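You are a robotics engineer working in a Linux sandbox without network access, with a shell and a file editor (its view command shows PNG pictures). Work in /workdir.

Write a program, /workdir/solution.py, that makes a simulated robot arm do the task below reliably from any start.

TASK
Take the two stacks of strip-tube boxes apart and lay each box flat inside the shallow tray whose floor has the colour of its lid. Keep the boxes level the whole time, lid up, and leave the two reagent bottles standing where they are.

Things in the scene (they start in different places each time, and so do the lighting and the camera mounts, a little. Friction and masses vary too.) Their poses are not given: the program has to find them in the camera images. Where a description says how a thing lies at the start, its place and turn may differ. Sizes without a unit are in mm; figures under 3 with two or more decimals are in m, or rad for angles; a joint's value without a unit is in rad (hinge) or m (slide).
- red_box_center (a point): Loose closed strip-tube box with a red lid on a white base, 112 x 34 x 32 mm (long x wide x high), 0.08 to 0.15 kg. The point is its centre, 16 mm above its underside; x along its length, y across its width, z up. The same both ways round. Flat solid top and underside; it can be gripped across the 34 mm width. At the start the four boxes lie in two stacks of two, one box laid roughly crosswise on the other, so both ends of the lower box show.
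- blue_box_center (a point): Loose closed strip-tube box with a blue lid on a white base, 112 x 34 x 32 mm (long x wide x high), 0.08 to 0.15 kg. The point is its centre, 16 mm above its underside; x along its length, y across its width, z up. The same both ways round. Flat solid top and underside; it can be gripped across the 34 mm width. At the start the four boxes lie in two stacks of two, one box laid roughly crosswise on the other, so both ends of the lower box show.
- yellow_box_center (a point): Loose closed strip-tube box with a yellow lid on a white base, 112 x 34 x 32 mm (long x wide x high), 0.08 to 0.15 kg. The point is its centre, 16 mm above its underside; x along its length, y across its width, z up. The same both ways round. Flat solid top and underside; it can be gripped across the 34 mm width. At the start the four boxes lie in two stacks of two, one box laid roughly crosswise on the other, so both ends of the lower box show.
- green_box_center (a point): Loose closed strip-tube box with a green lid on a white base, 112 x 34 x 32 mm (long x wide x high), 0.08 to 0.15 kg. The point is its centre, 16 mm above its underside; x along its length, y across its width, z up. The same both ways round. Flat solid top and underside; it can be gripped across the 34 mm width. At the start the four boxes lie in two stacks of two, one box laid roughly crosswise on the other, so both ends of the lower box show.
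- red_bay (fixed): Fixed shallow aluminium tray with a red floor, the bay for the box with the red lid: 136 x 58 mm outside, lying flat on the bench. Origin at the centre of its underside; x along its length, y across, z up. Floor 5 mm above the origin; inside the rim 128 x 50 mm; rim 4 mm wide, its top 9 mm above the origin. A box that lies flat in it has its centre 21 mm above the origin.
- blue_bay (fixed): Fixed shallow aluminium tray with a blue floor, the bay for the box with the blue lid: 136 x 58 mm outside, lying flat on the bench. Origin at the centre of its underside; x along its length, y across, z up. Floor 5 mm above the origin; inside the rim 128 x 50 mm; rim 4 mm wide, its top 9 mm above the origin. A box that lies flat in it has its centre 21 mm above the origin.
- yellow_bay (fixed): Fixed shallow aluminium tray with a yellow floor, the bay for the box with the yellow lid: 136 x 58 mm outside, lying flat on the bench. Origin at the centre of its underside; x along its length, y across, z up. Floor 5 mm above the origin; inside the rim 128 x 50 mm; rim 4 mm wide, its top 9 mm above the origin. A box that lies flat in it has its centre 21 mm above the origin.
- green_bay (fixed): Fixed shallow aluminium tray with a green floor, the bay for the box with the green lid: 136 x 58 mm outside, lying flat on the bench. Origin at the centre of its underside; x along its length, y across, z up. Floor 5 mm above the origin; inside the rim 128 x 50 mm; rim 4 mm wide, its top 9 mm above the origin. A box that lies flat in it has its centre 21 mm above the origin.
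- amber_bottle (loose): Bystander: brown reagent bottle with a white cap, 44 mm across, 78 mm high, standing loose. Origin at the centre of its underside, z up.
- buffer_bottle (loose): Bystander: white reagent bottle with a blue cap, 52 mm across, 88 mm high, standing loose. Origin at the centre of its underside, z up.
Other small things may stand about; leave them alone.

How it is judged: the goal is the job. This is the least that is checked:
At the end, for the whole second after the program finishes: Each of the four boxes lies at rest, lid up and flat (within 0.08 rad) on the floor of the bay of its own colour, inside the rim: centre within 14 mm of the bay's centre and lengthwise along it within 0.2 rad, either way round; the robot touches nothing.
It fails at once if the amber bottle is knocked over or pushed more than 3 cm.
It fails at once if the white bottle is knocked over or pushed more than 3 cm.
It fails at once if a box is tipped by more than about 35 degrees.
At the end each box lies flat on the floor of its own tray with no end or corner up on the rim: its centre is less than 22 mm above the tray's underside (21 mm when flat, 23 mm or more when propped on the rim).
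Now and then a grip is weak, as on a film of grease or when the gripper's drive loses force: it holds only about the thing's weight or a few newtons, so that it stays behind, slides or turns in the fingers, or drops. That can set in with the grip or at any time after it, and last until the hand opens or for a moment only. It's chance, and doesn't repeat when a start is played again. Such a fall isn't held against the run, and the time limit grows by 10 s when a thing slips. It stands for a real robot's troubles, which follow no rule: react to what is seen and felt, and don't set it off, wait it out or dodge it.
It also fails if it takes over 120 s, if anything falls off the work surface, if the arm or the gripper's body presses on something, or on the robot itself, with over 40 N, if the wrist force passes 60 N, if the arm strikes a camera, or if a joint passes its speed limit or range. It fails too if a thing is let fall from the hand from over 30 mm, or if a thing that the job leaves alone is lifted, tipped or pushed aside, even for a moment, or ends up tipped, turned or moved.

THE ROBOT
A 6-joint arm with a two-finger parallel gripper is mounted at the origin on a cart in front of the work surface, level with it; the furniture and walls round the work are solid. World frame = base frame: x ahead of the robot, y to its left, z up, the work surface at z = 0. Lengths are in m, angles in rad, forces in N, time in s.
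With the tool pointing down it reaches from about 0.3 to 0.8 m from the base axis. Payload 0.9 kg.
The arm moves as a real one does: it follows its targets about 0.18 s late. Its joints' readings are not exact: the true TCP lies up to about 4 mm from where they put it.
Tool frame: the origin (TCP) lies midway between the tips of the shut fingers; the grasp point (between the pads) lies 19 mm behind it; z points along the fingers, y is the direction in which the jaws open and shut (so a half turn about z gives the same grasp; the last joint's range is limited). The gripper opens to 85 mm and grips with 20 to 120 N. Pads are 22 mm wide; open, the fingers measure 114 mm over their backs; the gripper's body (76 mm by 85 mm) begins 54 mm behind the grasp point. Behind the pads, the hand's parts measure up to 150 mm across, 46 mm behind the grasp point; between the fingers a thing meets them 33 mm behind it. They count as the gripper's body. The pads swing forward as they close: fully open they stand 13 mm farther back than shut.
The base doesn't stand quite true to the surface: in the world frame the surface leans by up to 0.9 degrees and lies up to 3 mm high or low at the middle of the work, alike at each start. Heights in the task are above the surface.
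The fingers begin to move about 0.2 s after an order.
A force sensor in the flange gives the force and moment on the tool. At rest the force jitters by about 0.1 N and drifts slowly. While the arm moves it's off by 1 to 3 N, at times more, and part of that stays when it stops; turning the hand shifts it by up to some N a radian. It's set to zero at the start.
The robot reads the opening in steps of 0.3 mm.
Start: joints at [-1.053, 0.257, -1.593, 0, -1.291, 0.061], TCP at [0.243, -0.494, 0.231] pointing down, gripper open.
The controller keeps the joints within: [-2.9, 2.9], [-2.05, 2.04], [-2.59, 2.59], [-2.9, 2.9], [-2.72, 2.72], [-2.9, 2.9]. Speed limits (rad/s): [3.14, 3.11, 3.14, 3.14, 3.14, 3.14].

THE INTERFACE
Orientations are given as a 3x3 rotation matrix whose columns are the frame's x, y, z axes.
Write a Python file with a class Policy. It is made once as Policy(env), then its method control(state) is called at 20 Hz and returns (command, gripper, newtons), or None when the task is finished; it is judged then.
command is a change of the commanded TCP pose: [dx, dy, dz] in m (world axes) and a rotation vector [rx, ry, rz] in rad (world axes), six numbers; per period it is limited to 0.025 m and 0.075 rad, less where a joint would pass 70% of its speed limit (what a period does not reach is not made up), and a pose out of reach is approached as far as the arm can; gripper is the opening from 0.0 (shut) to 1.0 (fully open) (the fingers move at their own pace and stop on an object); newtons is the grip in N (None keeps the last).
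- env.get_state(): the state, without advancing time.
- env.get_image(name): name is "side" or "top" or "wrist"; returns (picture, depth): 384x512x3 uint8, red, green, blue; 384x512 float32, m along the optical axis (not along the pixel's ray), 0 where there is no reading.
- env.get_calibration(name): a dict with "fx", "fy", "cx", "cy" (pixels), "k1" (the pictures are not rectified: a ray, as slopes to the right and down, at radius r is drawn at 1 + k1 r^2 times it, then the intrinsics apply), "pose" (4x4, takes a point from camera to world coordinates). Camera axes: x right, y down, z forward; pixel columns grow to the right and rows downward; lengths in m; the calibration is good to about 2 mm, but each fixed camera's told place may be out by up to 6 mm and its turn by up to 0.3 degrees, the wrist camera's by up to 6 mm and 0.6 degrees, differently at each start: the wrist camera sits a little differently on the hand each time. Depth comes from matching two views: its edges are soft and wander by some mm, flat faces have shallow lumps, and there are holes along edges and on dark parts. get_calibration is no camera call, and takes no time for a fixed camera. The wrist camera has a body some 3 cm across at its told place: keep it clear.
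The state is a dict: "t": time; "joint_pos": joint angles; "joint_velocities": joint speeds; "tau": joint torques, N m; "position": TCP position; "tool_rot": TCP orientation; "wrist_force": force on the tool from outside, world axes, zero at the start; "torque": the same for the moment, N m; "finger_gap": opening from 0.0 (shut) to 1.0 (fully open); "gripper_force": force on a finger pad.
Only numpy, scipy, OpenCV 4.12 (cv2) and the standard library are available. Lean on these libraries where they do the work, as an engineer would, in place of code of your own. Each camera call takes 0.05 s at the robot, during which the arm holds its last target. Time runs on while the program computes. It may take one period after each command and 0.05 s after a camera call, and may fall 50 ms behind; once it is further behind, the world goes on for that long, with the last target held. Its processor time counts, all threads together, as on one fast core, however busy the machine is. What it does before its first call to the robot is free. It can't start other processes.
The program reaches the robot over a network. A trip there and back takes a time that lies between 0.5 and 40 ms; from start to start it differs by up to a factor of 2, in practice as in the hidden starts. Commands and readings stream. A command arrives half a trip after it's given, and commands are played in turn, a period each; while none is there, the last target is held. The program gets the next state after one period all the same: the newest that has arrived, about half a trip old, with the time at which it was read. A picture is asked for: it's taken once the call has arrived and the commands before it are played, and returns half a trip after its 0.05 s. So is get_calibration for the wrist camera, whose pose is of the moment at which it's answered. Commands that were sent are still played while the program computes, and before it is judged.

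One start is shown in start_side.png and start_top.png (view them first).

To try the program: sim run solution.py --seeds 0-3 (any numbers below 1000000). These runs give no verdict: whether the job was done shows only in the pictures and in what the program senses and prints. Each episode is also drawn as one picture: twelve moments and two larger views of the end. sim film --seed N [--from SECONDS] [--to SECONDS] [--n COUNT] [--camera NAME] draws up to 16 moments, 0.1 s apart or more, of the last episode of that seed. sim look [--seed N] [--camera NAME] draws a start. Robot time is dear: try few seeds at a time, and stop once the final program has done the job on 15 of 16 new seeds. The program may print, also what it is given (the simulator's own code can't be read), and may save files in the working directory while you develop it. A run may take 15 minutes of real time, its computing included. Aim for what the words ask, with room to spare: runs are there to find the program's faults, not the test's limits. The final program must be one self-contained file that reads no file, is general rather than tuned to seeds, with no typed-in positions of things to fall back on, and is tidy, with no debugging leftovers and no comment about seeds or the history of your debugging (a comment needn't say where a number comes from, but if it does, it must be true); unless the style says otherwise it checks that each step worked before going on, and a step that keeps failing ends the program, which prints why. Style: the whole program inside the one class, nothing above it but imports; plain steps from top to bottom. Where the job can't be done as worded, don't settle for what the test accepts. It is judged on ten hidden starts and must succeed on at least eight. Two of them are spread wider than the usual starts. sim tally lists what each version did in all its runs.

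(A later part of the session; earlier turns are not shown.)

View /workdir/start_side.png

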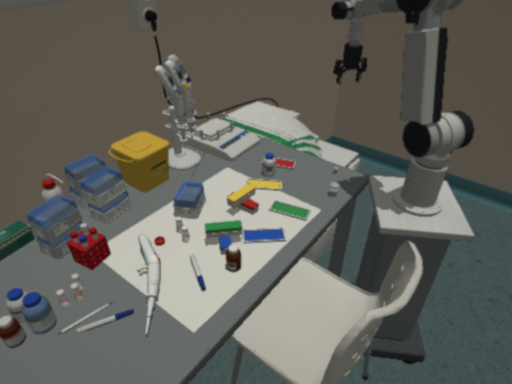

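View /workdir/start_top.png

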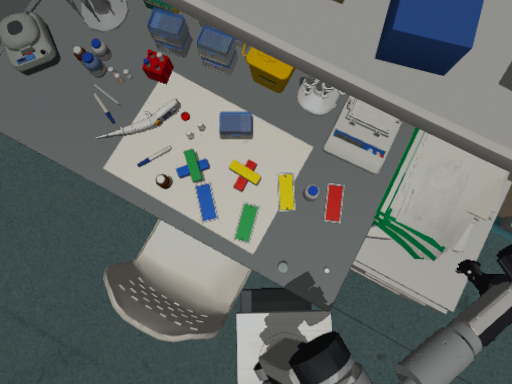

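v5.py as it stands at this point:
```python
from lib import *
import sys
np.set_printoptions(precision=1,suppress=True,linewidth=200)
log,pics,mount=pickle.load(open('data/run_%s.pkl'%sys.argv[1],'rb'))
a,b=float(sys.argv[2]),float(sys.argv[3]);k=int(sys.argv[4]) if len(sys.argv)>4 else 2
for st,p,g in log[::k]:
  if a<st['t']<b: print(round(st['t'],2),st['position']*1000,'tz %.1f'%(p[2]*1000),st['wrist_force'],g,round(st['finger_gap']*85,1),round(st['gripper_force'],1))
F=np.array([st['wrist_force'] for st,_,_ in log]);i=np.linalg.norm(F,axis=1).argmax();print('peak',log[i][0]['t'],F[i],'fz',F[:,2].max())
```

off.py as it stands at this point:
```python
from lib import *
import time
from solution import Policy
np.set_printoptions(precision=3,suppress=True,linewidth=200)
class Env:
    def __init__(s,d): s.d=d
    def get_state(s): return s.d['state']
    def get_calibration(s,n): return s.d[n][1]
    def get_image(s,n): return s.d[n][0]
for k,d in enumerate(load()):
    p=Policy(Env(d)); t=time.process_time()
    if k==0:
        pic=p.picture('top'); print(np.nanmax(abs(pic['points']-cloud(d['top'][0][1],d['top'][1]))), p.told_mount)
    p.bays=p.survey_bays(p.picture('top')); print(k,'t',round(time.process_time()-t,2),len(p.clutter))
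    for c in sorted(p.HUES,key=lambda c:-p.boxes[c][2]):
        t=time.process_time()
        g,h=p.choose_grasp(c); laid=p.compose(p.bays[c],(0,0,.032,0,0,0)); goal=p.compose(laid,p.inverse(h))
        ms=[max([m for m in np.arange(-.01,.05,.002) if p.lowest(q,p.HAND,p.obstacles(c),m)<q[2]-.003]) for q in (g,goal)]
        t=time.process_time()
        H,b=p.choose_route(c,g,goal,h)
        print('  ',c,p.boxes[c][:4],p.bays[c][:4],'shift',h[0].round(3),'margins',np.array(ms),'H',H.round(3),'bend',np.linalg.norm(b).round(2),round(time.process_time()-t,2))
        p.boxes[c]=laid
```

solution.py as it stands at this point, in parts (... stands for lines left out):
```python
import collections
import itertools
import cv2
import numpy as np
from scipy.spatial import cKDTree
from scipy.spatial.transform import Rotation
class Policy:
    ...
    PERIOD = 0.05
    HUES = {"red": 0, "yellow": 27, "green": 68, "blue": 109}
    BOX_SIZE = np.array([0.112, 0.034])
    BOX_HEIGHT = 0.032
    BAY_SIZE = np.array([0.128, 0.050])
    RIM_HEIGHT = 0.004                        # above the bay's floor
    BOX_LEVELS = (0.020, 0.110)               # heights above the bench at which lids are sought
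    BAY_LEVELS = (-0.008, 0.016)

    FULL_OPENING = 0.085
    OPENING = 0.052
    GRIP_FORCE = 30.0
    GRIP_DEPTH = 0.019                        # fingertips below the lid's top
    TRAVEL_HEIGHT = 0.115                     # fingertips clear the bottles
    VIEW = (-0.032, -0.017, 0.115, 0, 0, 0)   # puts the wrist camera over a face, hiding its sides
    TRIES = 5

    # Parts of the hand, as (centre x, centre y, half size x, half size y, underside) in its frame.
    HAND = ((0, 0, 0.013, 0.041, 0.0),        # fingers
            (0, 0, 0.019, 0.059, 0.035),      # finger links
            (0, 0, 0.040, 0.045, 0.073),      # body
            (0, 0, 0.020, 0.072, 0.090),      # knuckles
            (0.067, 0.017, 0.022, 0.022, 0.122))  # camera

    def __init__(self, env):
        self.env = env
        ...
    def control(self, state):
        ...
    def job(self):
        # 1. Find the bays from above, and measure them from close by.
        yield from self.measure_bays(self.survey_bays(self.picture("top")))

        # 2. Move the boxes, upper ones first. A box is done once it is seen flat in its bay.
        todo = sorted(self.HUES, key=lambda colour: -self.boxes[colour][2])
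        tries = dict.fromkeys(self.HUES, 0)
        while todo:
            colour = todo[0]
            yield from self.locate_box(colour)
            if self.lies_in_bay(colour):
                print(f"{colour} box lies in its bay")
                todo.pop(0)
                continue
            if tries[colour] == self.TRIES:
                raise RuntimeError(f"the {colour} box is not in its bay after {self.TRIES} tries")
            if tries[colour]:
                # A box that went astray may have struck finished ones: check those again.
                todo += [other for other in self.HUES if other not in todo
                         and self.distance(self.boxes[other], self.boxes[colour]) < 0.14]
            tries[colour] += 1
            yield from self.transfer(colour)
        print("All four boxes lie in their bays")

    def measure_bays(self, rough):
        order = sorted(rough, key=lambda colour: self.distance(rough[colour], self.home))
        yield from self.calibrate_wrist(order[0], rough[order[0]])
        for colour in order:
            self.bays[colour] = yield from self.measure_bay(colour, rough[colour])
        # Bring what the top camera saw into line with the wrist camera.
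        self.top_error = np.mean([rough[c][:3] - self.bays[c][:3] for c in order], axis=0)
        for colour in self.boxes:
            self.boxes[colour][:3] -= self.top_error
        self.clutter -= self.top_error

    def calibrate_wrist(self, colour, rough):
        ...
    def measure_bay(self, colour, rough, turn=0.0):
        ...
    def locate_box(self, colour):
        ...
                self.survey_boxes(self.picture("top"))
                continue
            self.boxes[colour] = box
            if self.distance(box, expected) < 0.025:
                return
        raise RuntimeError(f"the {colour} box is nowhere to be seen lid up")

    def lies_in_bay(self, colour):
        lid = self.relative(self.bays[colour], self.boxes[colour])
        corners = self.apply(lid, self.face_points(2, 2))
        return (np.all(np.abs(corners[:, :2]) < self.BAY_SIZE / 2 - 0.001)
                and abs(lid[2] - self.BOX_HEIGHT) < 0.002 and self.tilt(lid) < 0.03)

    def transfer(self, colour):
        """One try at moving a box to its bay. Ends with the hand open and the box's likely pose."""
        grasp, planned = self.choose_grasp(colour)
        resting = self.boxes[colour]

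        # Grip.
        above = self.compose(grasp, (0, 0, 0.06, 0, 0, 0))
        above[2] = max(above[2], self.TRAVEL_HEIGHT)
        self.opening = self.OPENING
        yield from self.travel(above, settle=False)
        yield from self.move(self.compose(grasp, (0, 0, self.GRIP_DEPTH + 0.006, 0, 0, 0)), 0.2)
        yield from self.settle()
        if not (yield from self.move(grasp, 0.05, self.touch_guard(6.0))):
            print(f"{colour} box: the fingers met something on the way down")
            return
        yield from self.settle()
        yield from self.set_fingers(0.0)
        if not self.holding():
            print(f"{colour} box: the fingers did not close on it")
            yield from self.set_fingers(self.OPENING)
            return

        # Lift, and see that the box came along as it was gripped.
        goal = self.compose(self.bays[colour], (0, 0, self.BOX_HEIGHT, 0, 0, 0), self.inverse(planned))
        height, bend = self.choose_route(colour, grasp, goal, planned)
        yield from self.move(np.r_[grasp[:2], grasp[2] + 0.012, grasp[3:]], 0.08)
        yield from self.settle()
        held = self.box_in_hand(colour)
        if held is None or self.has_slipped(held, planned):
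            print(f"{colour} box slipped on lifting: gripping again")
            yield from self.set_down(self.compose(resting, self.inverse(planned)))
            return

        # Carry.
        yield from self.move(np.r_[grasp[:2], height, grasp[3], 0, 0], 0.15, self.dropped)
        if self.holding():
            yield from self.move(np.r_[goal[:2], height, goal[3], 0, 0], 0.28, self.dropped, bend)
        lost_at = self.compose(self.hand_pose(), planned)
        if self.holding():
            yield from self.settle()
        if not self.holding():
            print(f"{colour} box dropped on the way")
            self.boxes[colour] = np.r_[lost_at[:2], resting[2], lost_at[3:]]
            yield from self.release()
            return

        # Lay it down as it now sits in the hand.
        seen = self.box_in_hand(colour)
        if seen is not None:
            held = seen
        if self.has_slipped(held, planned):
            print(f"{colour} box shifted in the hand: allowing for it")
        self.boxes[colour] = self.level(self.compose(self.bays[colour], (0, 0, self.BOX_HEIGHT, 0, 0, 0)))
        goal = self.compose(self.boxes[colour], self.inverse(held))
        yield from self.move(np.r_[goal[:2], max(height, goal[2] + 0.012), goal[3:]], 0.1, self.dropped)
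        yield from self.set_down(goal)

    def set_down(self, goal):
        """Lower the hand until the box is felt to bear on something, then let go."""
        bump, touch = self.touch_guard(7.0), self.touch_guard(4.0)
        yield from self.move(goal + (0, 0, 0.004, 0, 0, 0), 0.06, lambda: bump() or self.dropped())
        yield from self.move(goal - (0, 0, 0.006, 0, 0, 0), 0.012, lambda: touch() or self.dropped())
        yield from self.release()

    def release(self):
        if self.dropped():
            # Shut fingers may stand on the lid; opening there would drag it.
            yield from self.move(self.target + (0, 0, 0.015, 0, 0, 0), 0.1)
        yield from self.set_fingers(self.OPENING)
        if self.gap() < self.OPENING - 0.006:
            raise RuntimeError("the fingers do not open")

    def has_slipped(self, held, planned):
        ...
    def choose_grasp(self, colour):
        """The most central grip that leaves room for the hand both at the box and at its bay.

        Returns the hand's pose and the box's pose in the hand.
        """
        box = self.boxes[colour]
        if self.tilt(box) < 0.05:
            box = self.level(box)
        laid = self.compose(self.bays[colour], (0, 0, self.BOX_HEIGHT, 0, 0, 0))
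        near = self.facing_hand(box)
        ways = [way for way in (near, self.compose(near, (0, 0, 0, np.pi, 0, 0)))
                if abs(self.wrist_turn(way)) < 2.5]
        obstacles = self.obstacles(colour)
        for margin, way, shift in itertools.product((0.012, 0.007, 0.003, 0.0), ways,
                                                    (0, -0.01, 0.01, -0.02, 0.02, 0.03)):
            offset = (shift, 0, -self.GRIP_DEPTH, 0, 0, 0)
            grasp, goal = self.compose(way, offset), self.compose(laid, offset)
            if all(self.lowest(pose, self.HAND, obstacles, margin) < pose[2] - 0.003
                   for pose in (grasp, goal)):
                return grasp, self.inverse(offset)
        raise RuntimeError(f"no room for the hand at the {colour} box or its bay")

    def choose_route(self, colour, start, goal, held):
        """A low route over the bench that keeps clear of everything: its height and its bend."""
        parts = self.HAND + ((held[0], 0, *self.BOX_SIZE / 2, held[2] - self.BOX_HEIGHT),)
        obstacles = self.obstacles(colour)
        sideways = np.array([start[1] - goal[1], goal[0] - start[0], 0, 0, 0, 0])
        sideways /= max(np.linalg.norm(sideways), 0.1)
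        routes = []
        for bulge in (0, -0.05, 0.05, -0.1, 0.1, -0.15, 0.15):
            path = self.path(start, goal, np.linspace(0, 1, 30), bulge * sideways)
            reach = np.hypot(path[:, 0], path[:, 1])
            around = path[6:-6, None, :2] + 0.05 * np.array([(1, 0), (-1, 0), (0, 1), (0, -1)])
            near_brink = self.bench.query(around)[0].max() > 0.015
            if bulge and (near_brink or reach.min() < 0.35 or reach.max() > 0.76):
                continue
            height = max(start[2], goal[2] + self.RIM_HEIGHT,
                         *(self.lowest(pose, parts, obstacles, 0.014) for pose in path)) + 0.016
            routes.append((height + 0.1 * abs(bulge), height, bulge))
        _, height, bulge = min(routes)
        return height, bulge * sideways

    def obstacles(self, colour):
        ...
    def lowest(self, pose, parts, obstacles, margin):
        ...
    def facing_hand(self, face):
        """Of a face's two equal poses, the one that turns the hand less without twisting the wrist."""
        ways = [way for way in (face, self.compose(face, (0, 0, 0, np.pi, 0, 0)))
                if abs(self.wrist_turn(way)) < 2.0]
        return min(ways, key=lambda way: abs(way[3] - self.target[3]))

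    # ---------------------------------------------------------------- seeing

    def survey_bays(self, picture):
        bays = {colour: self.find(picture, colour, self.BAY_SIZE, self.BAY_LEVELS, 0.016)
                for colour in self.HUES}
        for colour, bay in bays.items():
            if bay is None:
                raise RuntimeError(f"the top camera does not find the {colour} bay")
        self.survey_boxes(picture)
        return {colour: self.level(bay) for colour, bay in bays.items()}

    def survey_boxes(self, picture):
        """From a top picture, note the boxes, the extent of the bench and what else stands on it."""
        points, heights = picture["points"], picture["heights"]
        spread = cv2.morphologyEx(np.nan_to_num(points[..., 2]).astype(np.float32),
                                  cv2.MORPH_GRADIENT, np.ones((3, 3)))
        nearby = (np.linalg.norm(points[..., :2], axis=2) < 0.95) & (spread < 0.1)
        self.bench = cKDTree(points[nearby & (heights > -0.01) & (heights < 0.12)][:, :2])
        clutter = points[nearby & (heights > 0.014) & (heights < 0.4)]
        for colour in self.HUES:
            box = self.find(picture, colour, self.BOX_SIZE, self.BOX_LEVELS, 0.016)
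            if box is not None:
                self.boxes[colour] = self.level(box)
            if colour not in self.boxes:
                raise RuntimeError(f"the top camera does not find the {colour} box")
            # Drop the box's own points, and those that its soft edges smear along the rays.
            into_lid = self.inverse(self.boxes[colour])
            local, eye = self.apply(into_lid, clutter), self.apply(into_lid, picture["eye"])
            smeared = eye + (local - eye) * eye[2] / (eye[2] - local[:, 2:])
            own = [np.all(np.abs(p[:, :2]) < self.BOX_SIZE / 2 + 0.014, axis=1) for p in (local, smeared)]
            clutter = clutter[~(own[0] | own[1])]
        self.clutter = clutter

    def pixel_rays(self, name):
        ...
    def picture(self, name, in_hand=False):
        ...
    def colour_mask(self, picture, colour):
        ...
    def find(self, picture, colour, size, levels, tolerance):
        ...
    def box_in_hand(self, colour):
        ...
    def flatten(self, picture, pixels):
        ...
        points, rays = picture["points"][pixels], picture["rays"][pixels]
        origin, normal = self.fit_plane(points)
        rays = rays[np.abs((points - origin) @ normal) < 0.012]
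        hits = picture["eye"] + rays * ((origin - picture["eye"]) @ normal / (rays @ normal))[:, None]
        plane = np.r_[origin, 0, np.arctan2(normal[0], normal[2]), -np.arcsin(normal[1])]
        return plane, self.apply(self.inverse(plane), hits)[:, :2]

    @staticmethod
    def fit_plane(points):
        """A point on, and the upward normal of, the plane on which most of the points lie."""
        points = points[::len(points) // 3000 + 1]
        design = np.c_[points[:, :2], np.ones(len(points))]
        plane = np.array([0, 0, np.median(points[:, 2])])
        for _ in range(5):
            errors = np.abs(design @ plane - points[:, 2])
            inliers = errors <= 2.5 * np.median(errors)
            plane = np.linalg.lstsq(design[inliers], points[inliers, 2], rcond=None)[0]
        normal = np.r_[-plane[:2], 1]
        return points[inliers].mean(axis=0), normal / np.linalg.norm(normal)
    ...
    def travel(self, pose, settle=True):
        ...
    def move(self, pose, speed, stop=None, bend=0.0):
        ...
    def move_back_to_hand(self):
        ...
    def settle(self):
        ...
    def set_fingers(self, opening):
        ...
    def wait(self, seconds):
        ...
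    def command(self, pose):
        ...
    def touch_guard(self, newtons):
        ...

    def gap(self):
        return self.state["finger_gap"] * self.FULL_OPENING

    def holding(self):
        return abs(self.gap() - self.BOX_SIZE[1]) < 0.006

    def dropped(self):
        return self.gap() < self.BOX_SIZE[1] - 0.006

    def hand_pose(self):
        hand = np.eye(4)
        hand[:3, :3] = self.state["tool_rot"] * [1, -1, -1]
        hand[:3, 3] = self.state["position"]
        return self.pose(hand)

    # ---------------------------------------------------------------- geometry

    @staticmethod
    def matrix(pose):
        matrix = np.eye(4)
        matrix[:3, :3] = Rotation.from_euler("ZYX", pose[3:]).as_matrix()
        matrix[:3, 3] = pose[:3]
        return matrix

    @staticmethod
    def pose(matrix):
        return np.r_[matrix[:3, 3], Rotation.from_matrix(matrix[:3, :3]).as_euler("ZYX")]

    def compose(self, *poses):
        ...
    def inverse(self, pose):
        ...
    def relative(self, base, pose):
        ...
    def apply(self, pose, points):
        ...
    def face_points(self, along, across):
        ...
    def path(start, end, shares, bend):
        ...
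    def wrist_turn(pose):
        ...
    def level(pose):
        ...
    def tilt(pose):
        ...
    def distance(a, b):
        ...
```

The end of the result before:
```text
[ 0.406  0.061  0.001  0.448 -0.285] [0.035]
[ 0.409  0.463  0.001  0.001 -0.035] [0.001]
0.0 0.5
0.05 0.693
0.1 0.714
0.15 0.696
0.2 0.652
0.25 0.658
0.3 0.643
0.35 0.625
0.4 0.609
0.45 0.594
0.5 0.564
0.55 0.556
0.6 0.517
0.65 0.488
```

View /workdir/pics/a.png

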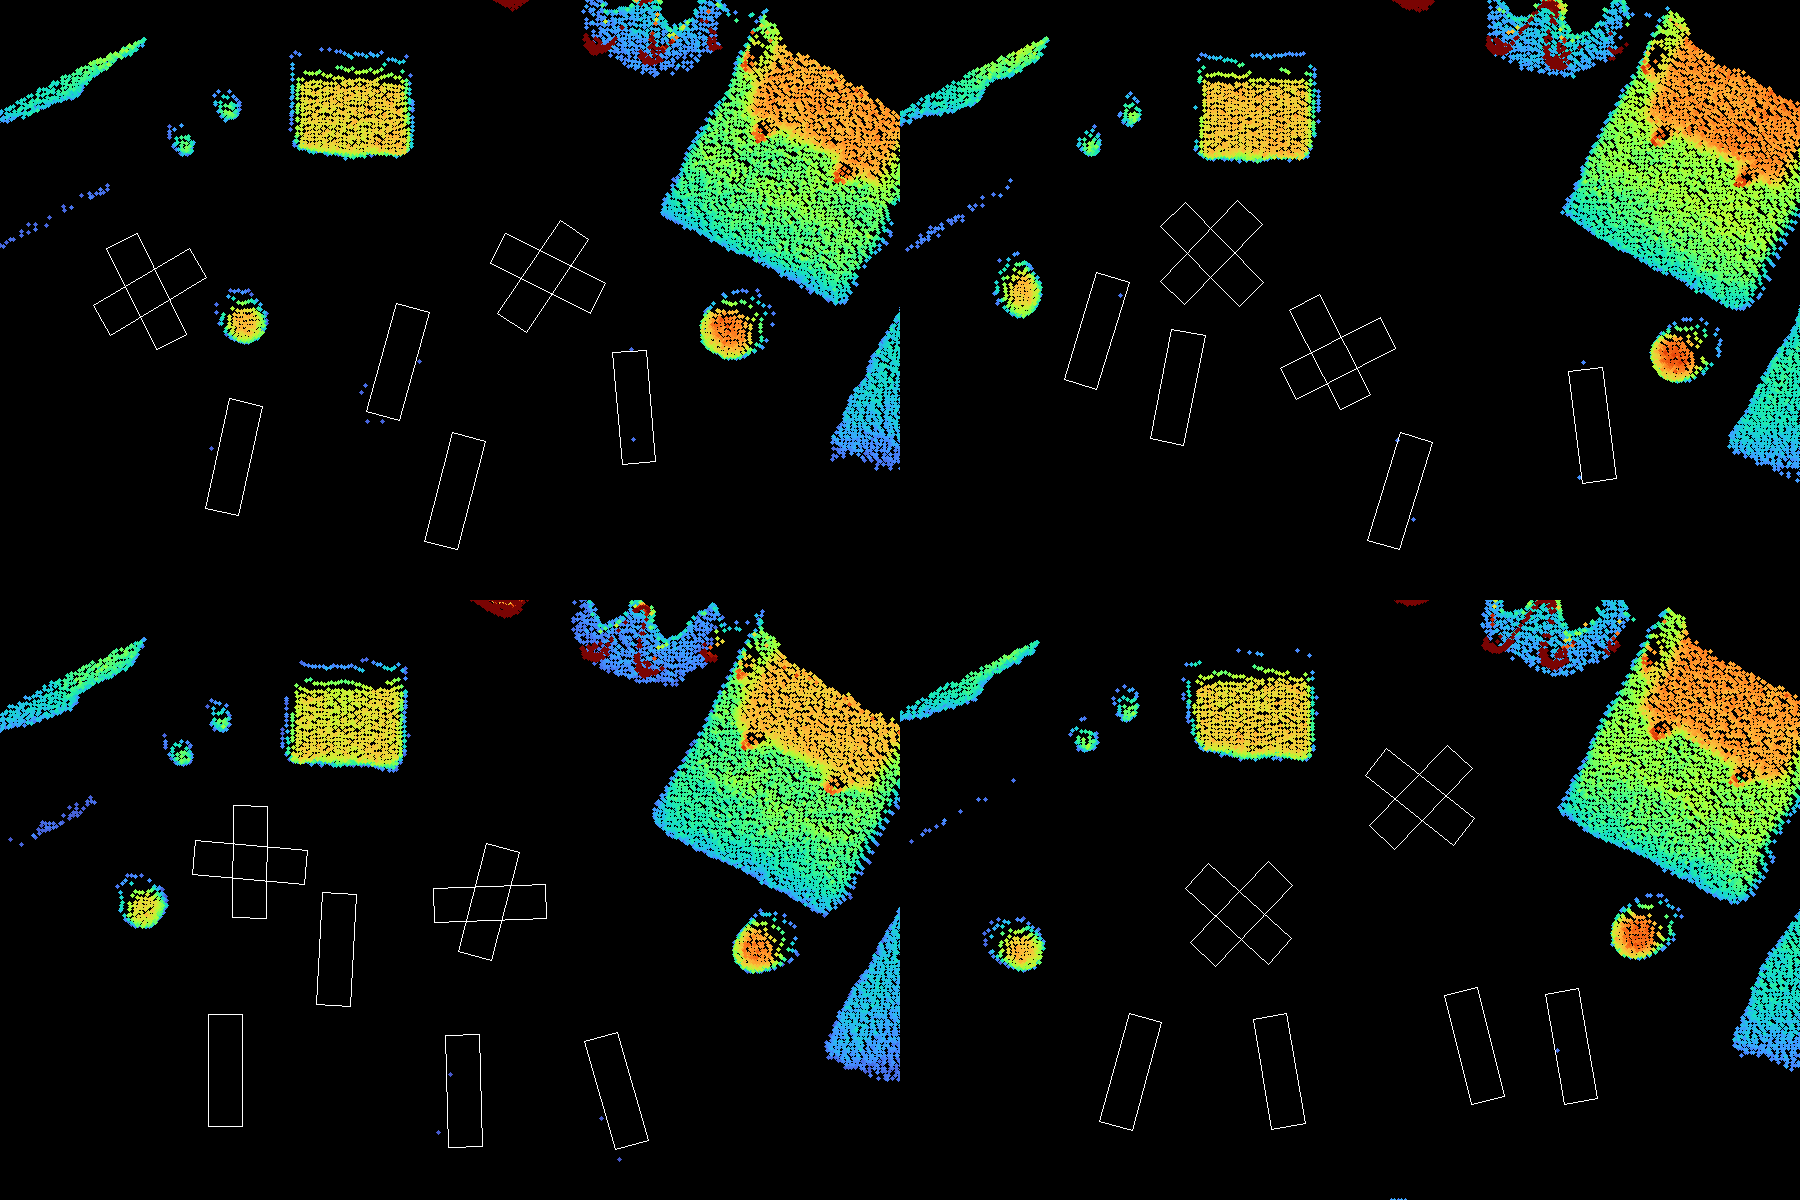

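```bash
cd /workdir; python3 v5.py 14148707 39 40.4 1; python3 v5.py 14147682 41.8 42.8 1
```

```text
39.01 [424.9  -2.8  37. ] tz 26.0 [-5.3 -1.2 -0.5] 0.0 33.2 29.9
39.06 [424.6  -2.8  34. ] tz 25.8 [-5.9 -0.3 -1.2] 0.0 33.2 29.9
39.11 [424.3  -2.8  31.3] tz 25.2 [-5.8  0.4 -1.7] 0.0 33.2 29.9
39.16 [424.1  -2.8  29.3] tz 24.6 [-5.4 -0.7 -1.3] 0.0 33.2 29.9
39.21 [424.   -2.8  27.9] tz 24.0 [-5.9 -1.  -1.3] 0.0 33.2 29.9
39.26 [424.1  -2.8  26.9] tz 23.4 [-5.4 -1.2 -1.3] 0.0 33.2 29.9
39.31 [424.2  -2.8  26.1] tz 22.8 [-5.3 -1.2 -1.1] 0.0 33.2 29.9
39.36 [424.3  -2.8  25.5] tz 22.2 [-5.6  0.  -0.9] 0.0 33.2 29.9
39.41 [424.3  -2.8  24.8] tz 21.6 [-5.  -0.9 -0.9] 0.0 33.2 29.9
39.46 [424.3  -2.8  24.2] tz 21.0 [-5.3 -0.7 -0.5] 0.0 33.2 29.9
39.51 [424.3  -2.8  23.5] tz 20.5 [-5.8 -0.6 -1.2] 0.0 33.2 29.9
39.56 [424.3  -2.8  22.9] tz 19.9 [-5.  -0.5 -1.2] 0.0 33.2 29.9
39.61 [424.3  -2.8  22.3] tz 19.3 [-5.1  0.  -0.3] 0.0 33.2 29.9
39.66 [424.3  -2.8  21.7] tz 18.7 [-6.3 -0.2  1.8] 0.0 33.2 30.2
39.71 [424.4  -2.8  21.4] tz 18.1 [-10.3   1.3  22.9] 0.0 33.2 32.6
39.76 [424.4  -2.8  21.4] tz 21.4 [-11.1   1.5  25.8] 0.0 33.2 32.9
39.81 [424.4  -2.8  21.4] tz 21.4 [-10.8   1.5  25.4] 0.052 33.2 32.9
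39.86 [424.4  -2.8  21.4] tz 21.4 [-10.9   1.7  25.6] 0.052 33.2 32.9
39.91 [424.4  -2.8  21.4] tz 21.4 [-11.    1.4  25.8] 0.052 33.2 32.9
39.96 [424.4  -2.8  21.4] tz 21.4 [-11.1   2.   25.4] 0.052 33.2 32.9
40.01 [424.1  -2.9  21.1] tz 21.4 [-7.7 -1.3 -1.6] 0.052 35.6 0.0
40.06 [424.1  -2.9  21.2] tz 21.4 [-6.5 -0.7 -1.1] 0.052 42.7 0.0
40.11 [424.2  -2.9  21.2] tz 21.4 [-5.9 -0.8 -0.4] 0.052 50.1 0.0
40.16 [424.2  -2.9  21.2] tz 21.4 [-5.7 -0.8 -0.3] 0.052 51.9 0.0
40.21 [424.2  -2.9  21.2] tz 21.4 [-5.4 -0.9 -0.2] 0.052 51.9 0.0
40.26 [424.2  -2.9  21.2] tz 21.4 [-5.5 -1.2  0. ] 0.052 51.9 0.0
40.31 [424.2  -2.9  21.2] tz 21.4 [-5.6 -1.1 -0.3] 0.052 51.9 0.0
40.36 [424.2  -2.9  21.2] tz 23.4 [-5.6 -0.9 -0.2] 0.052 51.9 0.0
peak 39.7583 [-11.1   1.5  25.8] fz 25.83495688983841
41.84 [ 432.1 -125.7   25.2] tz 22.0 [ 1.4  5.2 -0.9] 0.0 33.2 30.1
41.89 [ 432.1 -125.7   24.6] tz 21.4 [ 1.3  5.4 -0.3] 0.0 33.2 30.1
41.94 [ 432.1 -125.7   23.9] tz 20.8 [ 1.7  6.6 -0.8] 0.0 33.2 30.1
41.99 [ 432.1 -125.7   23.3] tz 20.2 [ 1.7  6.7 -0.4] 0.0 33.2 30.1
42.04 [ 432.1 -125.7   22.7] tz 19.6 [ 1.5  6.8 -0.3] 0.0 33.2 30.1
42.09 [ 432.1 -125.7   22. ] tz 19.0 [ 1.6  6.  -0.2] 0.0 33.2 30.1
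42.14 [ 432.2 -125.7   21.7] tz 18.4 [-1.8  8.6 17.4] 0.0 33.2 32.2
42.19 [ 432.2 -125.7   21.6] tz 21.7 [-2.6  9.2 23.8] 0.0 33.2 33.0
42.24 [ 432.2 -125.7   21.6] tz 21.7 [-3.1  9.6 23.6] 0.052 33.2 33.0
42.29 [ 432.2 -125.7   21.6] tz 21.7 [-2.8  9.5 24. ] 0.052 33.2 33.0
42.34 [ 432.2 -125.7   21.6] tz 21.7 [-2.8  9.4 24.3] 0.052 33.2 33.0
42.39 [ 432.2 -125.7   21.6] tz 21.7 [-2.7  9.5 24.1] 0.052 33.2 33.0
42.44 [ 431.9 -125.7   21.4] tz 21.7 [-0.4  5.5 -1.1] 0.052 35.6 0.0
42.49 [ 431.9 -125.8   21.4] tz 21.7 [ 0.6  6.1 -0.9] 0.052 42.7 0.0
42.54 [ 431.9 -125.9   21.4] tz 21.7 [ 1.1  6.3 -0. ] 0.052 50.1 0.0
42.59 [ 431.9 -125.9   21.4] tz 21.7 [1.4 6.2 0.1] 0.052 51.9 0.0
42.64 [ 431.9 -125.9   21.4] tz 21.7 [ 1.5  6.  -0.1] 0.052 51.9 0.0
42.69 [ 431.9 -125.9   21.4] tz 21.7 [1.3 6.1 0.2] 0.052 51.9 0.0
42.74 [ 431.9 -125.9   21.4] tz 21.7 [1.5 6.1 0. ] 0.052 51.9 0.0
42.79 [ 431.9 -125.9   21.4] tz 23.6 [ 1.2  5.7 -0.4] 0.052 51.9 0.0
peak 42.3417 [-2.8  9.4 24.3] fz 24.28543532779956
```

```bash
cd /workdir; cat > ed.py <<'E'
s=open('solution.py').read()
def rep(a,b):
    global s
    assert s.count(a)==1,(s.count(a),a)
    s=s.replace(a,b)
rep("OPENING = 0.052","OPENING = 0.048")
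rep("GRIP_FORCE = 30.0","GRIP_FORCE = 25.0")
rep("GRIP_DEPTH = 0.019","GRIP_DEPTH = 0.018")
rep("0.013, 0.041","0.013, 0.039");rep("0.019, 0.059","0.019, 0.057")
rep('''        yield from self.measure_bays(self.survey_bays(self.picture("top")))
''','''        overview = self.picture("top")
        self.survey_bays(overview)
        self.survey_boxes(overview)
        yield from self.measure_bays()
''')
rep("# 1. Find the bays from above, and measure them from close by.","# 1. Find everything from above, then measure the bays from close by.")
rep('''    def measure_bays(self, rough):
''','''    def measure_bays(self):
        rough = dict(self.bays)
''')
a=s.index("    def survey_bays");b=s.index("    def survey_boxes")
s=s[:a]+'''    def survey_bays(self, picture):
        for colour in self.HUES:
            bay = self.find(picture, colour, self.BAY_SIZE, self.BAY_LEVELS, 0.016)
            if bay is None:
                raise RuntimeError(f"the top camera does not find the {colour} bay")
            self.bays[colour] = self.level(bay)

'''+s[b:]
rep('''        clutter = points[nearby & (heights > 0.014) & (heights < 0.4)]
''','''        raised = cv2.medianBlur((heights > 0.009).astype(np.uint8), 3) > 0
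        clutter = points[nearby & raised & (heights < 0.4)]
        for bay in self.bays.values():
            local = self.apply(self.inverse(bay), clutter)
            clutter = clutter[np.any(np.abs(local) > np.r_[self.BAY_SIZE / 2 + 0.012, 0.018], axis=1)]
''')
a=s.index("        # Lift, and see");b=s.index("    def release")
s=s[:a]+'''        # Lift a little, and check that the box came along and is held firmly.
        yield from self.move(grasp + self.up(0.012), 0.08)
        yield from self.settle()
        held = self.box_in_hand(colour)
        if held is None or self.has_slipped(held, planned) or self.grip_is_slack():
            print(f"{colour} box is not held well: putting it back to grip again")
            yield from self.set_down(grasp, creep=0.012)
            return

        # Carry.
        laid = self.level(self.lid_in_bay(colour))
        goal = self.compose(laid, self.inverse(planned))
        height, bend = self.choose_route(colour, grasp, goal, planned)
        yield from self.move(np.r_[grasp[:2], height, grasp[3], 0, 0], 0.15, self.dropped)
        yield from self.move(np.r_[goal[:2], height, goal[3:]], 0.28, self.dropped, bend)
        last_held = self.compose(self.hand_pose(), planned)
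        yield from self.settle()
        if self.dropped():
            print(f"{colour} box dropped on the way")
            self.boxes[colour] = np.r_[last_held[:2], laid[2], last_held[3:]]
            yield from self.release()
            return

        # Lay it down, allowing for how it now sits in the hand.
        self.boxes[colour] = laid
        held = self.box_in_hand(colour)
        if held is None:
            print(f"{colour} box cannot be seen in the hand: lowering it by feel")
            yield from self.set_down(goal, creep=min(height - goal[2], 0.05))
            return
        if self.has_slipped(held, planned):
            print(f"{colour} box shifted in the hand")
        goal = self.compose(laid, self.inverse(held))
        yield from self.move(goal + self.up(0.022), 0.1, self.dropped)
        yield from self.set_down(goal, creep=0.003)

    def set_down(self, goal, creep):
        """Lower the hand, the last stretch very slowly, until the box is felt to bear; then let go."""
        bump, touch = self.touch_guard(6.0), self.touch_guard(4.0)
        yield from self.move(goal + self.up(creep), 0.025, lambda: bump() or self.dropped())
        yield from self.move(goal - self.up(0.005), 0.007, lambda: touch() or self.dropped())
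        yield from self.release()

'''+s[b:]
rep("self.move(self.target + (0, 0, 0.015, 0, 0, 0), 0.1)","self.move(self.target + self.up(0.015), 0.1)")
rep('''        resting = self.boxes[colour]
''','')
rep('''        above = self.compose(grasp, (0, 0, 0.06, 0, 0, 0))
        above[2] = max(above[2], self.TRAVEL_HEIGHT)
        self.opening = self.OPENING
        yield from self.travel(above, settle=False)
        yield from self.move(self.compose(grasp, (0, 0, self.GRIP_DEPTH + 0.006, 0, 0, 0)), 0.2)
''','''        self.opening = self.OPENING
        yield from self.travel(self.compose(grasp, self.up(0.06)), settle=False)
        yield from self.move(self.compose(grasp, self.up(self.GRIP_DEPTH + 0.006)), 0.2)
''')
rep("self.move(grasp, 0.05,","self.move(grasp, 0.04,")
rep('''        laid = self.compose(self.bays[colour], (0, 0, self.BOX_HEIGHT, 0, 0, 0))
        near''','''        laid = self.level(self.lid_in_bay(colour))
        near''')
rep('''    def lies_in_bay(''','''    def lid_in_bay(self, colour):
        return self.compose(self.bays[colour], self.up(self.BOX_HEIGHT))

    def lies_in_bay(''')
rep("abs(self.wrist_turn(way)) < 2.5","abs(self.wrist_turn(way)) < 2.3")
rep("(0.012, 0.007, 0.003, 0.0)","(0.01, 0.005, 0.0)")
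rep('''for pose in path)) + 0.016
''','''for pose in path))
            height += self.GRIP_DEPTH + 0.004     # the fingers pass over a box that they lose
''')
rep('''    def dropped(self):''','''    def grip_is_slack(self):
        return self.state["gripper_force"] < 0.7 * self.GRIP_FORCE

    def dropped(self):''')
rep('''    @staticmethod
    def level(''','''    @staticmethod
    def up(height):
        return np.array([0, 0, height, 0, 0, 0])

    @staticmethod
    def level(''')
open('solution.py','w').write(s)
E
python3 ed.py; sed -i "s/p.bays=p.survey_bays(p.picture('top'));/pic=p.picture('top');p.survey_bays(pic);p.survey_boxes(pic);/" off.py v7.py; OMP_NUM_THREADS=1 python3 off.py | grep -o 'shift.*' | paste - - 
sed -i 's/s.log=\[\];/s.H=0;s.log=[];/' hook.py; cat solution.py hook.py > dev.py; sim run dev.py --seeds 3-8
```

```text
shift 0.0 margins [0.048 0.048] H 0.068 bend 0.0 0.07	shift 0.0 margins [0.048 0.048] H 0.065 bend 0.0 0.07
shift 0.0 margins [0.048 0.048] H 0.044 bend 0.0 0.07	shift 0.0 margins [0.028 0.048] H 0.042 bend 0.0 0.07
shift 0.0 margins [0.048 0.04 ] H 0.072 bend 0.0 0.08	shift 0.0 margins [0.048 0.01 ] H 0.075 bend 0.0 0.08
shift 0.0 margins [0.048 0.048] H 0.048 bend 0.0 0.07	shift 0.0 margins [0.03 0.02] H 0.051 bend 0.0 0.07
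shift 0.0 margins [0.048 0.032] H 0.07 bend 0.0 0.07	shift 0.0 margins [0.036 0.048] H 0.066 bend 0.05 0.05
shift 0.0 margins [0.048 0.048] H 0.045 bend 0.0 0.06	shift 0.0 margins [0.026 0.042] H 0.118 bend 0.0 0.06
shift 0.0 margins [0.046 0.008] H 0.074 bend 0.0 0.06	shift 0.0 margins [0.048 0.048] H 0.072 bend 0.0 0.07
shift 0.0 margins [0.048 0.044] H 0.052 bend 0.0 0.07	shift 0.0 margins [0.028 0.048] H 0.048 bend 0.0 0.07
shift 0.0 margins [0.048 0.048] H 0.063 bend 0.0 0.07	shift 0.0 margins [0.048 0.048] H 0.063 bend 0.0 0.07
shift 0.0 margins [0.048 0.038] H 0.041 bend 0.1 0.07	shift 0.0 margins [0.048 0.048] H 0.039 bend 0.0 0.07
shift 0.0 margins [0.048 0.048] H 0.072 bend 0.0 0.07	shift 0.0 margins [0.048 0.048] H 0.068 bend 0.0 0.07
shift 0.0 margins [0.048 0.04 ] H 0.047 bend 0.0 0.07	shift 0.0 margins [0.048 0.048] H 0.044 bend 0.0 0.07
shift 0.0 margins [0.048 0.048] H 0.072 bend 0.0 0.06	shift 0.0 margins [0.048 0.048] H 0.071 bend 0.0 0.07
shift 0.0 margins [0.048 0.048] H 0.05 bend 0.0 0.06	shift 0.0 margins [0.048 0.044] H 0.048 bend 0.0 0.06
shift 0.0 margins [0.048 0.012] H 0.073 bend 0.0 0.07	shift 0.0 margins [0.048 0.048] H 0.073 bend 0.0 0.07
shift 0.0 margins [0.048 0.048] H 0.048 bend 0.0 0.07	shift 0.0 margins [0.048 0.048] H 0.048 bend 0.0 0.07
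shift 0.0 margins [0.048 0.048] H 0.072 bend 0.1 0.07	shift 0.0 margins [0.048 0.048] H 0.07 bend 0.0 0.07
shift 0.0 margins [0.048 0.048] H 0.048 bend 0.0 0.06	shift 0.0 margins [0.048 0.034] H 0.062 bend 0.1 0.07
shift 0.0 margins [0.048 0.048] H 0.072 bend 0.0 0.07	shift 0.0 margins [0.038 0.048] H 0.071 bend 0.0 0.07
shift 0.0 margins [0.026 0.046] H 0.047 bend 0.0 0.07	shift 0.0 margins [0.048 0.032] H 0.075 bend 0.0 0.07
shift 0.0 margins [0.048 0.048] H 0.07 bend 0.0 0.08	shift 0.0 margins [0.048 0.048] H 0.067 bend 0.0 0.06
shift 0.0 margins [0.048 0.044] H 0.046 bend 0.05 0.07	shift 0.0 margins [0.048 0.032] H 0.043 bend 0.0 0.07
shift 0.0 margins [0.048 0.014] H 0.104 bend 0.0 0.06	shift 0.0 margins [0.048 0.024] H 0.073 bend 0.0 0.07
shift 0.0 margins [0.04  0.034] H 0.05 bend 0.0 0.07	shift 0.0 margins [0.028 0.048] H 0.078 bend 0.0 0.06
seed 3: ran (75.23 s, 0.22 s of it while the program computed)
  peaks (forces smoothed over 0.04 s; joint_speed as a share of its limit): {'wrist_N': 11.55, 'joint_speed': 0.49}
  printed:
       [4.4] mount err [0.6842 0.4341]
       [11.0] grasp green [ 0.6963  0.0248  0.0526 -1.1289  0.      0.    ] shift 0.0
       [14.7] held [-0.5 17.3  0. ] gap 33.2 F 27 H 0.000
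       [17.1] held [-0.5 17.3  0. ] gap 33.2 F 27 H 0.075
       [21.5] in bay green [ -0.6  -0.8  31.9 -10.2   0.9   2.7]
    green box lies in its bay
       [23.8] grasp yellow [ 0.5753  0.201   0.0502 -0.8942  0.      0.    ] shift 0.0
       [27.4] held [-0.1 17.5  0. ] gap 33.2 F 26 H 0.075
       [29.3] held [-0.1 17.5  0. ] gap 33.2 F 26 H 0.072
       [33.7] in bay yellow [-0.2 -1.1 31.9 -1.2  1.8 -2.5]
    yellow box lies in its bay
       [35.7] grasp red [0.6915 0.0251 0.0203 0.7054 0.     0.    ] shift 0.0
       [39.3] held [ 0.6 17.2  0. ] gap 33.2 F 27 H 0.072
    red box dropped on the way
       [43.5] grasp red [0.6914 0.0243 0.0206 0.7069 0.     0.    ] shift 0.0
       [47.3] held [0.9 6.3 0. ] gap 33.2 F 9 H 0.051
    red box is not held well: putting it back to grip again
       [51.9] grasp red [0.6918 0.0243 0.0206 0.7071 0.     0.    ] shift 0.0
       [55.7] held [ 1.2 16.8  0. ] gap 33.2 F 27 H 0.051
       [57.9] held [ 1.  16.9  0. ] gap 33.2 F 27 H 0.051
       [62.2] in bay red [-0.9 -0.9 31.7 -5.6  2.9  1.8]
    red box lies in its bay
       [64.0] grasp blue [0.5824 0.2034 0.0182 0.5095 0.     0.    ] shift 0.0
       [67.7] held [ 0.7 17.1  0. ] gap 33.2 F 26 H 0.051
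       [69.6] held [ 0.7 17.1  0. ] gap 33.2 F 26 H 0.049
       [73.8] in bay blue [-0.6 -1.1 31.8 -5.6  0.4  2.8]
    blue box lies in its bay
    All four boxes lie in their bays
       log 14447232
seed 4: ran (60.23 s, 0.24 s of it while the program computed)
  peaks (forces smoothed over 0.04 s; joint_speed as a share of its limit): {'wrist_N': 14.2, 'joint_speed': 0.52}
  printed:
       [4.6] mount err [ 1.7591 -0.2432]
       [11.0] grasp green [0.5979 0.0191 0.0447 1.3081 0.     0.    ] shift 0.0
       [14.6] held [ 0.8 17.2  0. ] gap 33.5 F 18 H 0.000
       [17.1] held [ 1.1 17.2  0. ] gap 33.5 F 18 H 0.067
       [21.8] in bay green [-0.3 -0.  31.9  2.1 -1.   3.6]
    green box lies in its bay
       [24.0] grasp yellow [0.6655 0.1902 0.0433 1.4528 0.     0.    ] shift 0.0
       [27.6] held [ 0.5 17.2  0. ] gap 33.2 F 26 H 0.067
       [30.1] held [ 0.5 17.2  0. ] gap 33.2 F 26 H 0.065
       [34.5] in bay yellow [ 0.   0.1 31.8  5.   0.5 -1.9]
    yellow box lies in its bay
       [36.2] grasp red [ 0.5989  0.0226  0.0126 -0.0563  0.      0.    ] shift 0.0
       [40.0] held [ 0.2 17.5  0. ] gap 33.2 F 25 H 0.065
       [42.6] held [ 0.2 17.5  0. ] gap 33.2 F 25 H 0.043
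       [46.7] in bay red [-0.4 -0.3 31.8  8.6  1.2  2.3]
    red box lies in its bay
       [48.9] grasp blue [ 0.6669  0.1909  0.0114 -0.2797  0.      0.    ] shift 0.0
       [52.6] held [ 0.2 17.5  0. ] gap 33.2 F 25 H 0.043
       [54.5] held [ 0.2 17.6  0. ] gap 33.2 F 25 H 0.041
       [58.7] in bay blue [-0.1 -0.4 31.9  8.   1.  -0.3]
    blue box lies in its bay
    All four boxes lie in their bays
       log 14438002
seed 5: ran (59.33 s, 0.2 s of it while the program computed)
  peaks (forces smoothed over 0.04 s; joint_speed as a share of its limit): {'wrist_N': 13.82, 'joint_speed': 0.52}
  printed:
       [4.5] mount err [ 5.1037 -2.0659]
       [11.6] grasp yellow [ 0.649   0.0274  0.048  -1.5886  0.      0.    ] shift 0.0
       [15.2] held [-1. 17.  0.] gap 33.2 F 26 H 0.000
       [17.7] held [-1.  17.1  0. ] gap 33.2 F 26 H 0.070
       [22.1] in bay yellow [ 0.5 -0.7 31.8  2.3  1.4  3.4]
    yellow box lies in its bay
       [24.5] grasp green [ 0.6202  0.2288  0.0459 -1.1819  0.      0.    ] shift 0.0
       [28.1] held [-0.9 17.2  0. ] gap 33.2 F 26 H 0.070
       [30.5] held [-1.  17.2  0. ] gap 33.2 F 26 H 0.069
       [34.9] in bay green [ 0.4 -0.7 31.7 -6.3  0.5 -2.7]
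    green box lies in its bay
       [36.4] grasp blue [0.6541 0.0256 0.0157 0.3967 0.     0.    ] shift 0.0
       [40.3] held [-0.4 17.1  0. ] gap 33.2 F 26 H 0.069
       [42.1] held [-0.4 17.1  0. ] gap 33.2 F 26 H 0.046
       [46.2] in bay blue [ 0.8 -1.  32.  -4.8 -0.7 -1.2]
    blue box lies in its bay
       [48.0] grasp red [0.6158 0.2319 0.0137 0.0991 0.     0.    ] shift 0.0
       [51.8] held [-0.4 17.1  0. ] gap 33.2 F 25 H 0.046
       [53.7] held [-1. 13.  0.] gap 32.9 F 32 H 0.042
    red box shifted in the hand
       [57.8] in bay red [  0.8  -0.6  31.9 -14.    0.3  -4.3]
    red box lies in its bay
    All four boxes lie in their bays
       log 14436245
seed 6: ran (58.96 s, 0.24 s of it while the program computed)
  peaks (forces smoothed over 0.04 s; joint_speed as a share of its limit): {'wrist_N': 17.66, 'joint_speed': 0.5}
  printed:
       [4.5] mount err [ 0.1568 -1.6585]
       [10.9] grasp yellow [0.5239 0.0471 0.0533 0.7603 0.     0.    ] shift 0.0
       [14.6] held [ 0.6 17.   0. ] gap 33.2 F 26 H 0.000
       [16.6] held [ 0.6 17.   0. ] gap 33.2 F 26 H 0.075
       [21.1] in bay yellow [-0.4 -0.7 31.6 -3.1 -0.   1.3]
    yellow box lies in its bay
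       [22.9] grasp green [0.6188 0.2425 0.0517 1.0735 0.     0.    ] shift 0.0
       [26.6] held [ 0.6 17.1  0. ] gap 33.2 F 27 H 0.075
       [29.4] held [ 0.6 17.1  0. ] gap 33.2 F 27 H 0.074
       [33.9] in bay green [-0.4 -0.5 31.9 -0.4  1.6  2. ]
    green box lies in its bay
       [35.7] grasp blue [ 0.5237  0.0485  0.0212 -0.5944  0.      0.    ] shift 0.0
       [39.4] held [ 0.3 17.4  0. ] gap 33.2 F 26 H 0.074
       [41.2] held [ 0.3 17.4  0. ] gap 33.2 F 26 H 0.051
       [45.5] in bay blue [-0.4 -0.7 31.7  6.8  1.6  3.6]
    blue box lies in its bay
       [47.5] grasp red [ 0.6214  0.235   0.0199 -0.7997  0.      0.    ] shift 0.0
       [51.3] held [ 0.1 17.4  0. ] gap 33.2 F 27 H 0.051
       [53.2] held [ 0.1 17.5  0. ] gap 33.2 F 27 H 0.050
       [57.4] in bay red [-0.4 -0.6 32.   2.4  1.3  1. ]
    red box lies in its bay
    All four boxes lie in their bays
       log 14435415
seed 7: ran (59.93 s, 0.25 s of it while the program computed)
  peaks (forces smoothed over 0.04 s; joint_speed as a share of its limit): {'wrist_N': 14.29, 'joint_speed': 0.52}
  printed:
       [4.8] mount err [-0.4118  1.2974]
       [11.7] grasp yellow [0.6145 0.0434 0.0503 1.4694 0.     0.    ] shift 0.0
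       [15.4] held [ 1.4 17.2  0. ] gap 33.2 F 26 H 0.000
       [18.0] held [ 1.4 17.2  0. ] gap 33.2 F 26 H 0.072
       [22.4] in bay yellow [-0.5 -0.6 31.8  2.8  2.  -1.6]
    yellow box lies in its bay
       [24.6] grasp green [ 0.605   0.1896  0.049  -1.5731  0.      0.    ] shift 0.0
       [28.3] held [ 0.6 17.6  0. ] gap 33.2 F 27 H 0.072
       [30.9] held [ 0.6 17.6  0. ] gap 33.2 F 27 H 0.072
       [35.3] in bay green [-0.8 -0.4 31.8 -2.4  1.2  2.6]
    green box lies in its bay
       [37.0] grasp blue [0.6154 0.0403 0.0183 0.0714 0.     0.    ] shift 0.0
       [40.8] held [ 0.8 17.6  0. ] gap 33.2 F 26 H 0.072
       [42.8] held [ 0.8 17.7  0. ] gap 33.2 F 26 H 0.048
       [46.9] in bay blue [-0.8 -0.6 31.8  3.1  2.1  7.7]
    blue box lies in its bay
       [48.6] grasp red [ 0.6055  0.1931  0.0168 -0.1057  0.      0.    ] shift 0.0
       [52.4] held [ 0.8 17.7  0. ] gap 33.2 F 26 H 0.048
       [54.3] held [ 0.7 17.7  0. ] gap 33.2 F 26 H 0.047
       [58.4] in bay red [-0.4 -0.9 31.9 -7.7  1.8 -0.1]
    red box lies in its bay
    All four boxes lie in their bays
       log 14474317
seed 8: ran (61.77 s, 0.25 s of it while the program computed)
  peaks (forces smoothed over 0.04 s; joint_speed as a share of its limit): {'wrist_N': 18.98, 'joint_speed': 0.43}
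  printed:
       [4.5] mount err [-0.7597  0.8951]
       [11.3] grasp yellow [ 0.6699  0.0662  0.0516 -0.1846  0.      0.    ] shift 0.0
       [15.0] held [-0.1 17.   0. ] gap 33.2 F 26 H 0.000
       [17.2] held [-0.1 17.   0. ] gap 33.2 F 26 H 0.074
       [21.7] in bay yellow [ 0.  -0.6 31.7  3.7  1.8  4.4]
    yellow box lies in its bay
       [23.9] grasp green [ 0.6713  0.2369  0.05   -1.5494  0.      0.    ] shift 0.0
       [27.6] held [-0.4 17.2  0. ] gap 33.2 F 27 H 0.074
       [30.5] held [-0.6 17.2  0. ] gap 33.2 F 27 H 0.072
       [34.9] in bay green [-0.1 -0.3 31.8 -1.5  0.8  2. ]
    green box lies in its bay
       [37.1] grasp red [0.6702 0.065  0.0195 1.4015 0.     0.    ] shift 0.0
       [40.9] held [ 0.5 16.7  0. ] gap 33.2 F 26 H 0.072
       [43.2] held [ 0.2 16.7  0. ] gap 33.2 F 26 H 0.048
       [47.5] in bay red [ 0.5 -0.7 32.1  2.1  0.7  2.5]
    red box lies in its bay
       [48.9] grasp blue [0.6696 0.2393 0.0178 0.0622 0.     0.    ] shift 0.0
       [52.6] held [-0.  17.1  0. ] gap 33.2 F 26 H 0.048
       [55.7] held [ 0.  17.2  0. ] gap 33.2 F 26 H 0.076
       [60.2] in bay blue [ 0.2 -0.7 31.8  3.6  2.1  1.3]
    blue box lies in its bay
    All four boxes lie in their bays
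       log 14476327
seed 3 drawn, picture: /workdir/pics/film_22_3.png
seed 4 drawn, picture: /workdir/pics/film_22_4.png
seed 5 drawn, picture: /workdir/pics/film_22_5.png
seed 6 drawn, picture: /workdir/pics/film_22_6.png
seed 7 drawn, picture: /workdir/pics/film_22_7.png
seed 8 drawn, picture: /workdir/pics/film_22_8.png
6 run
```

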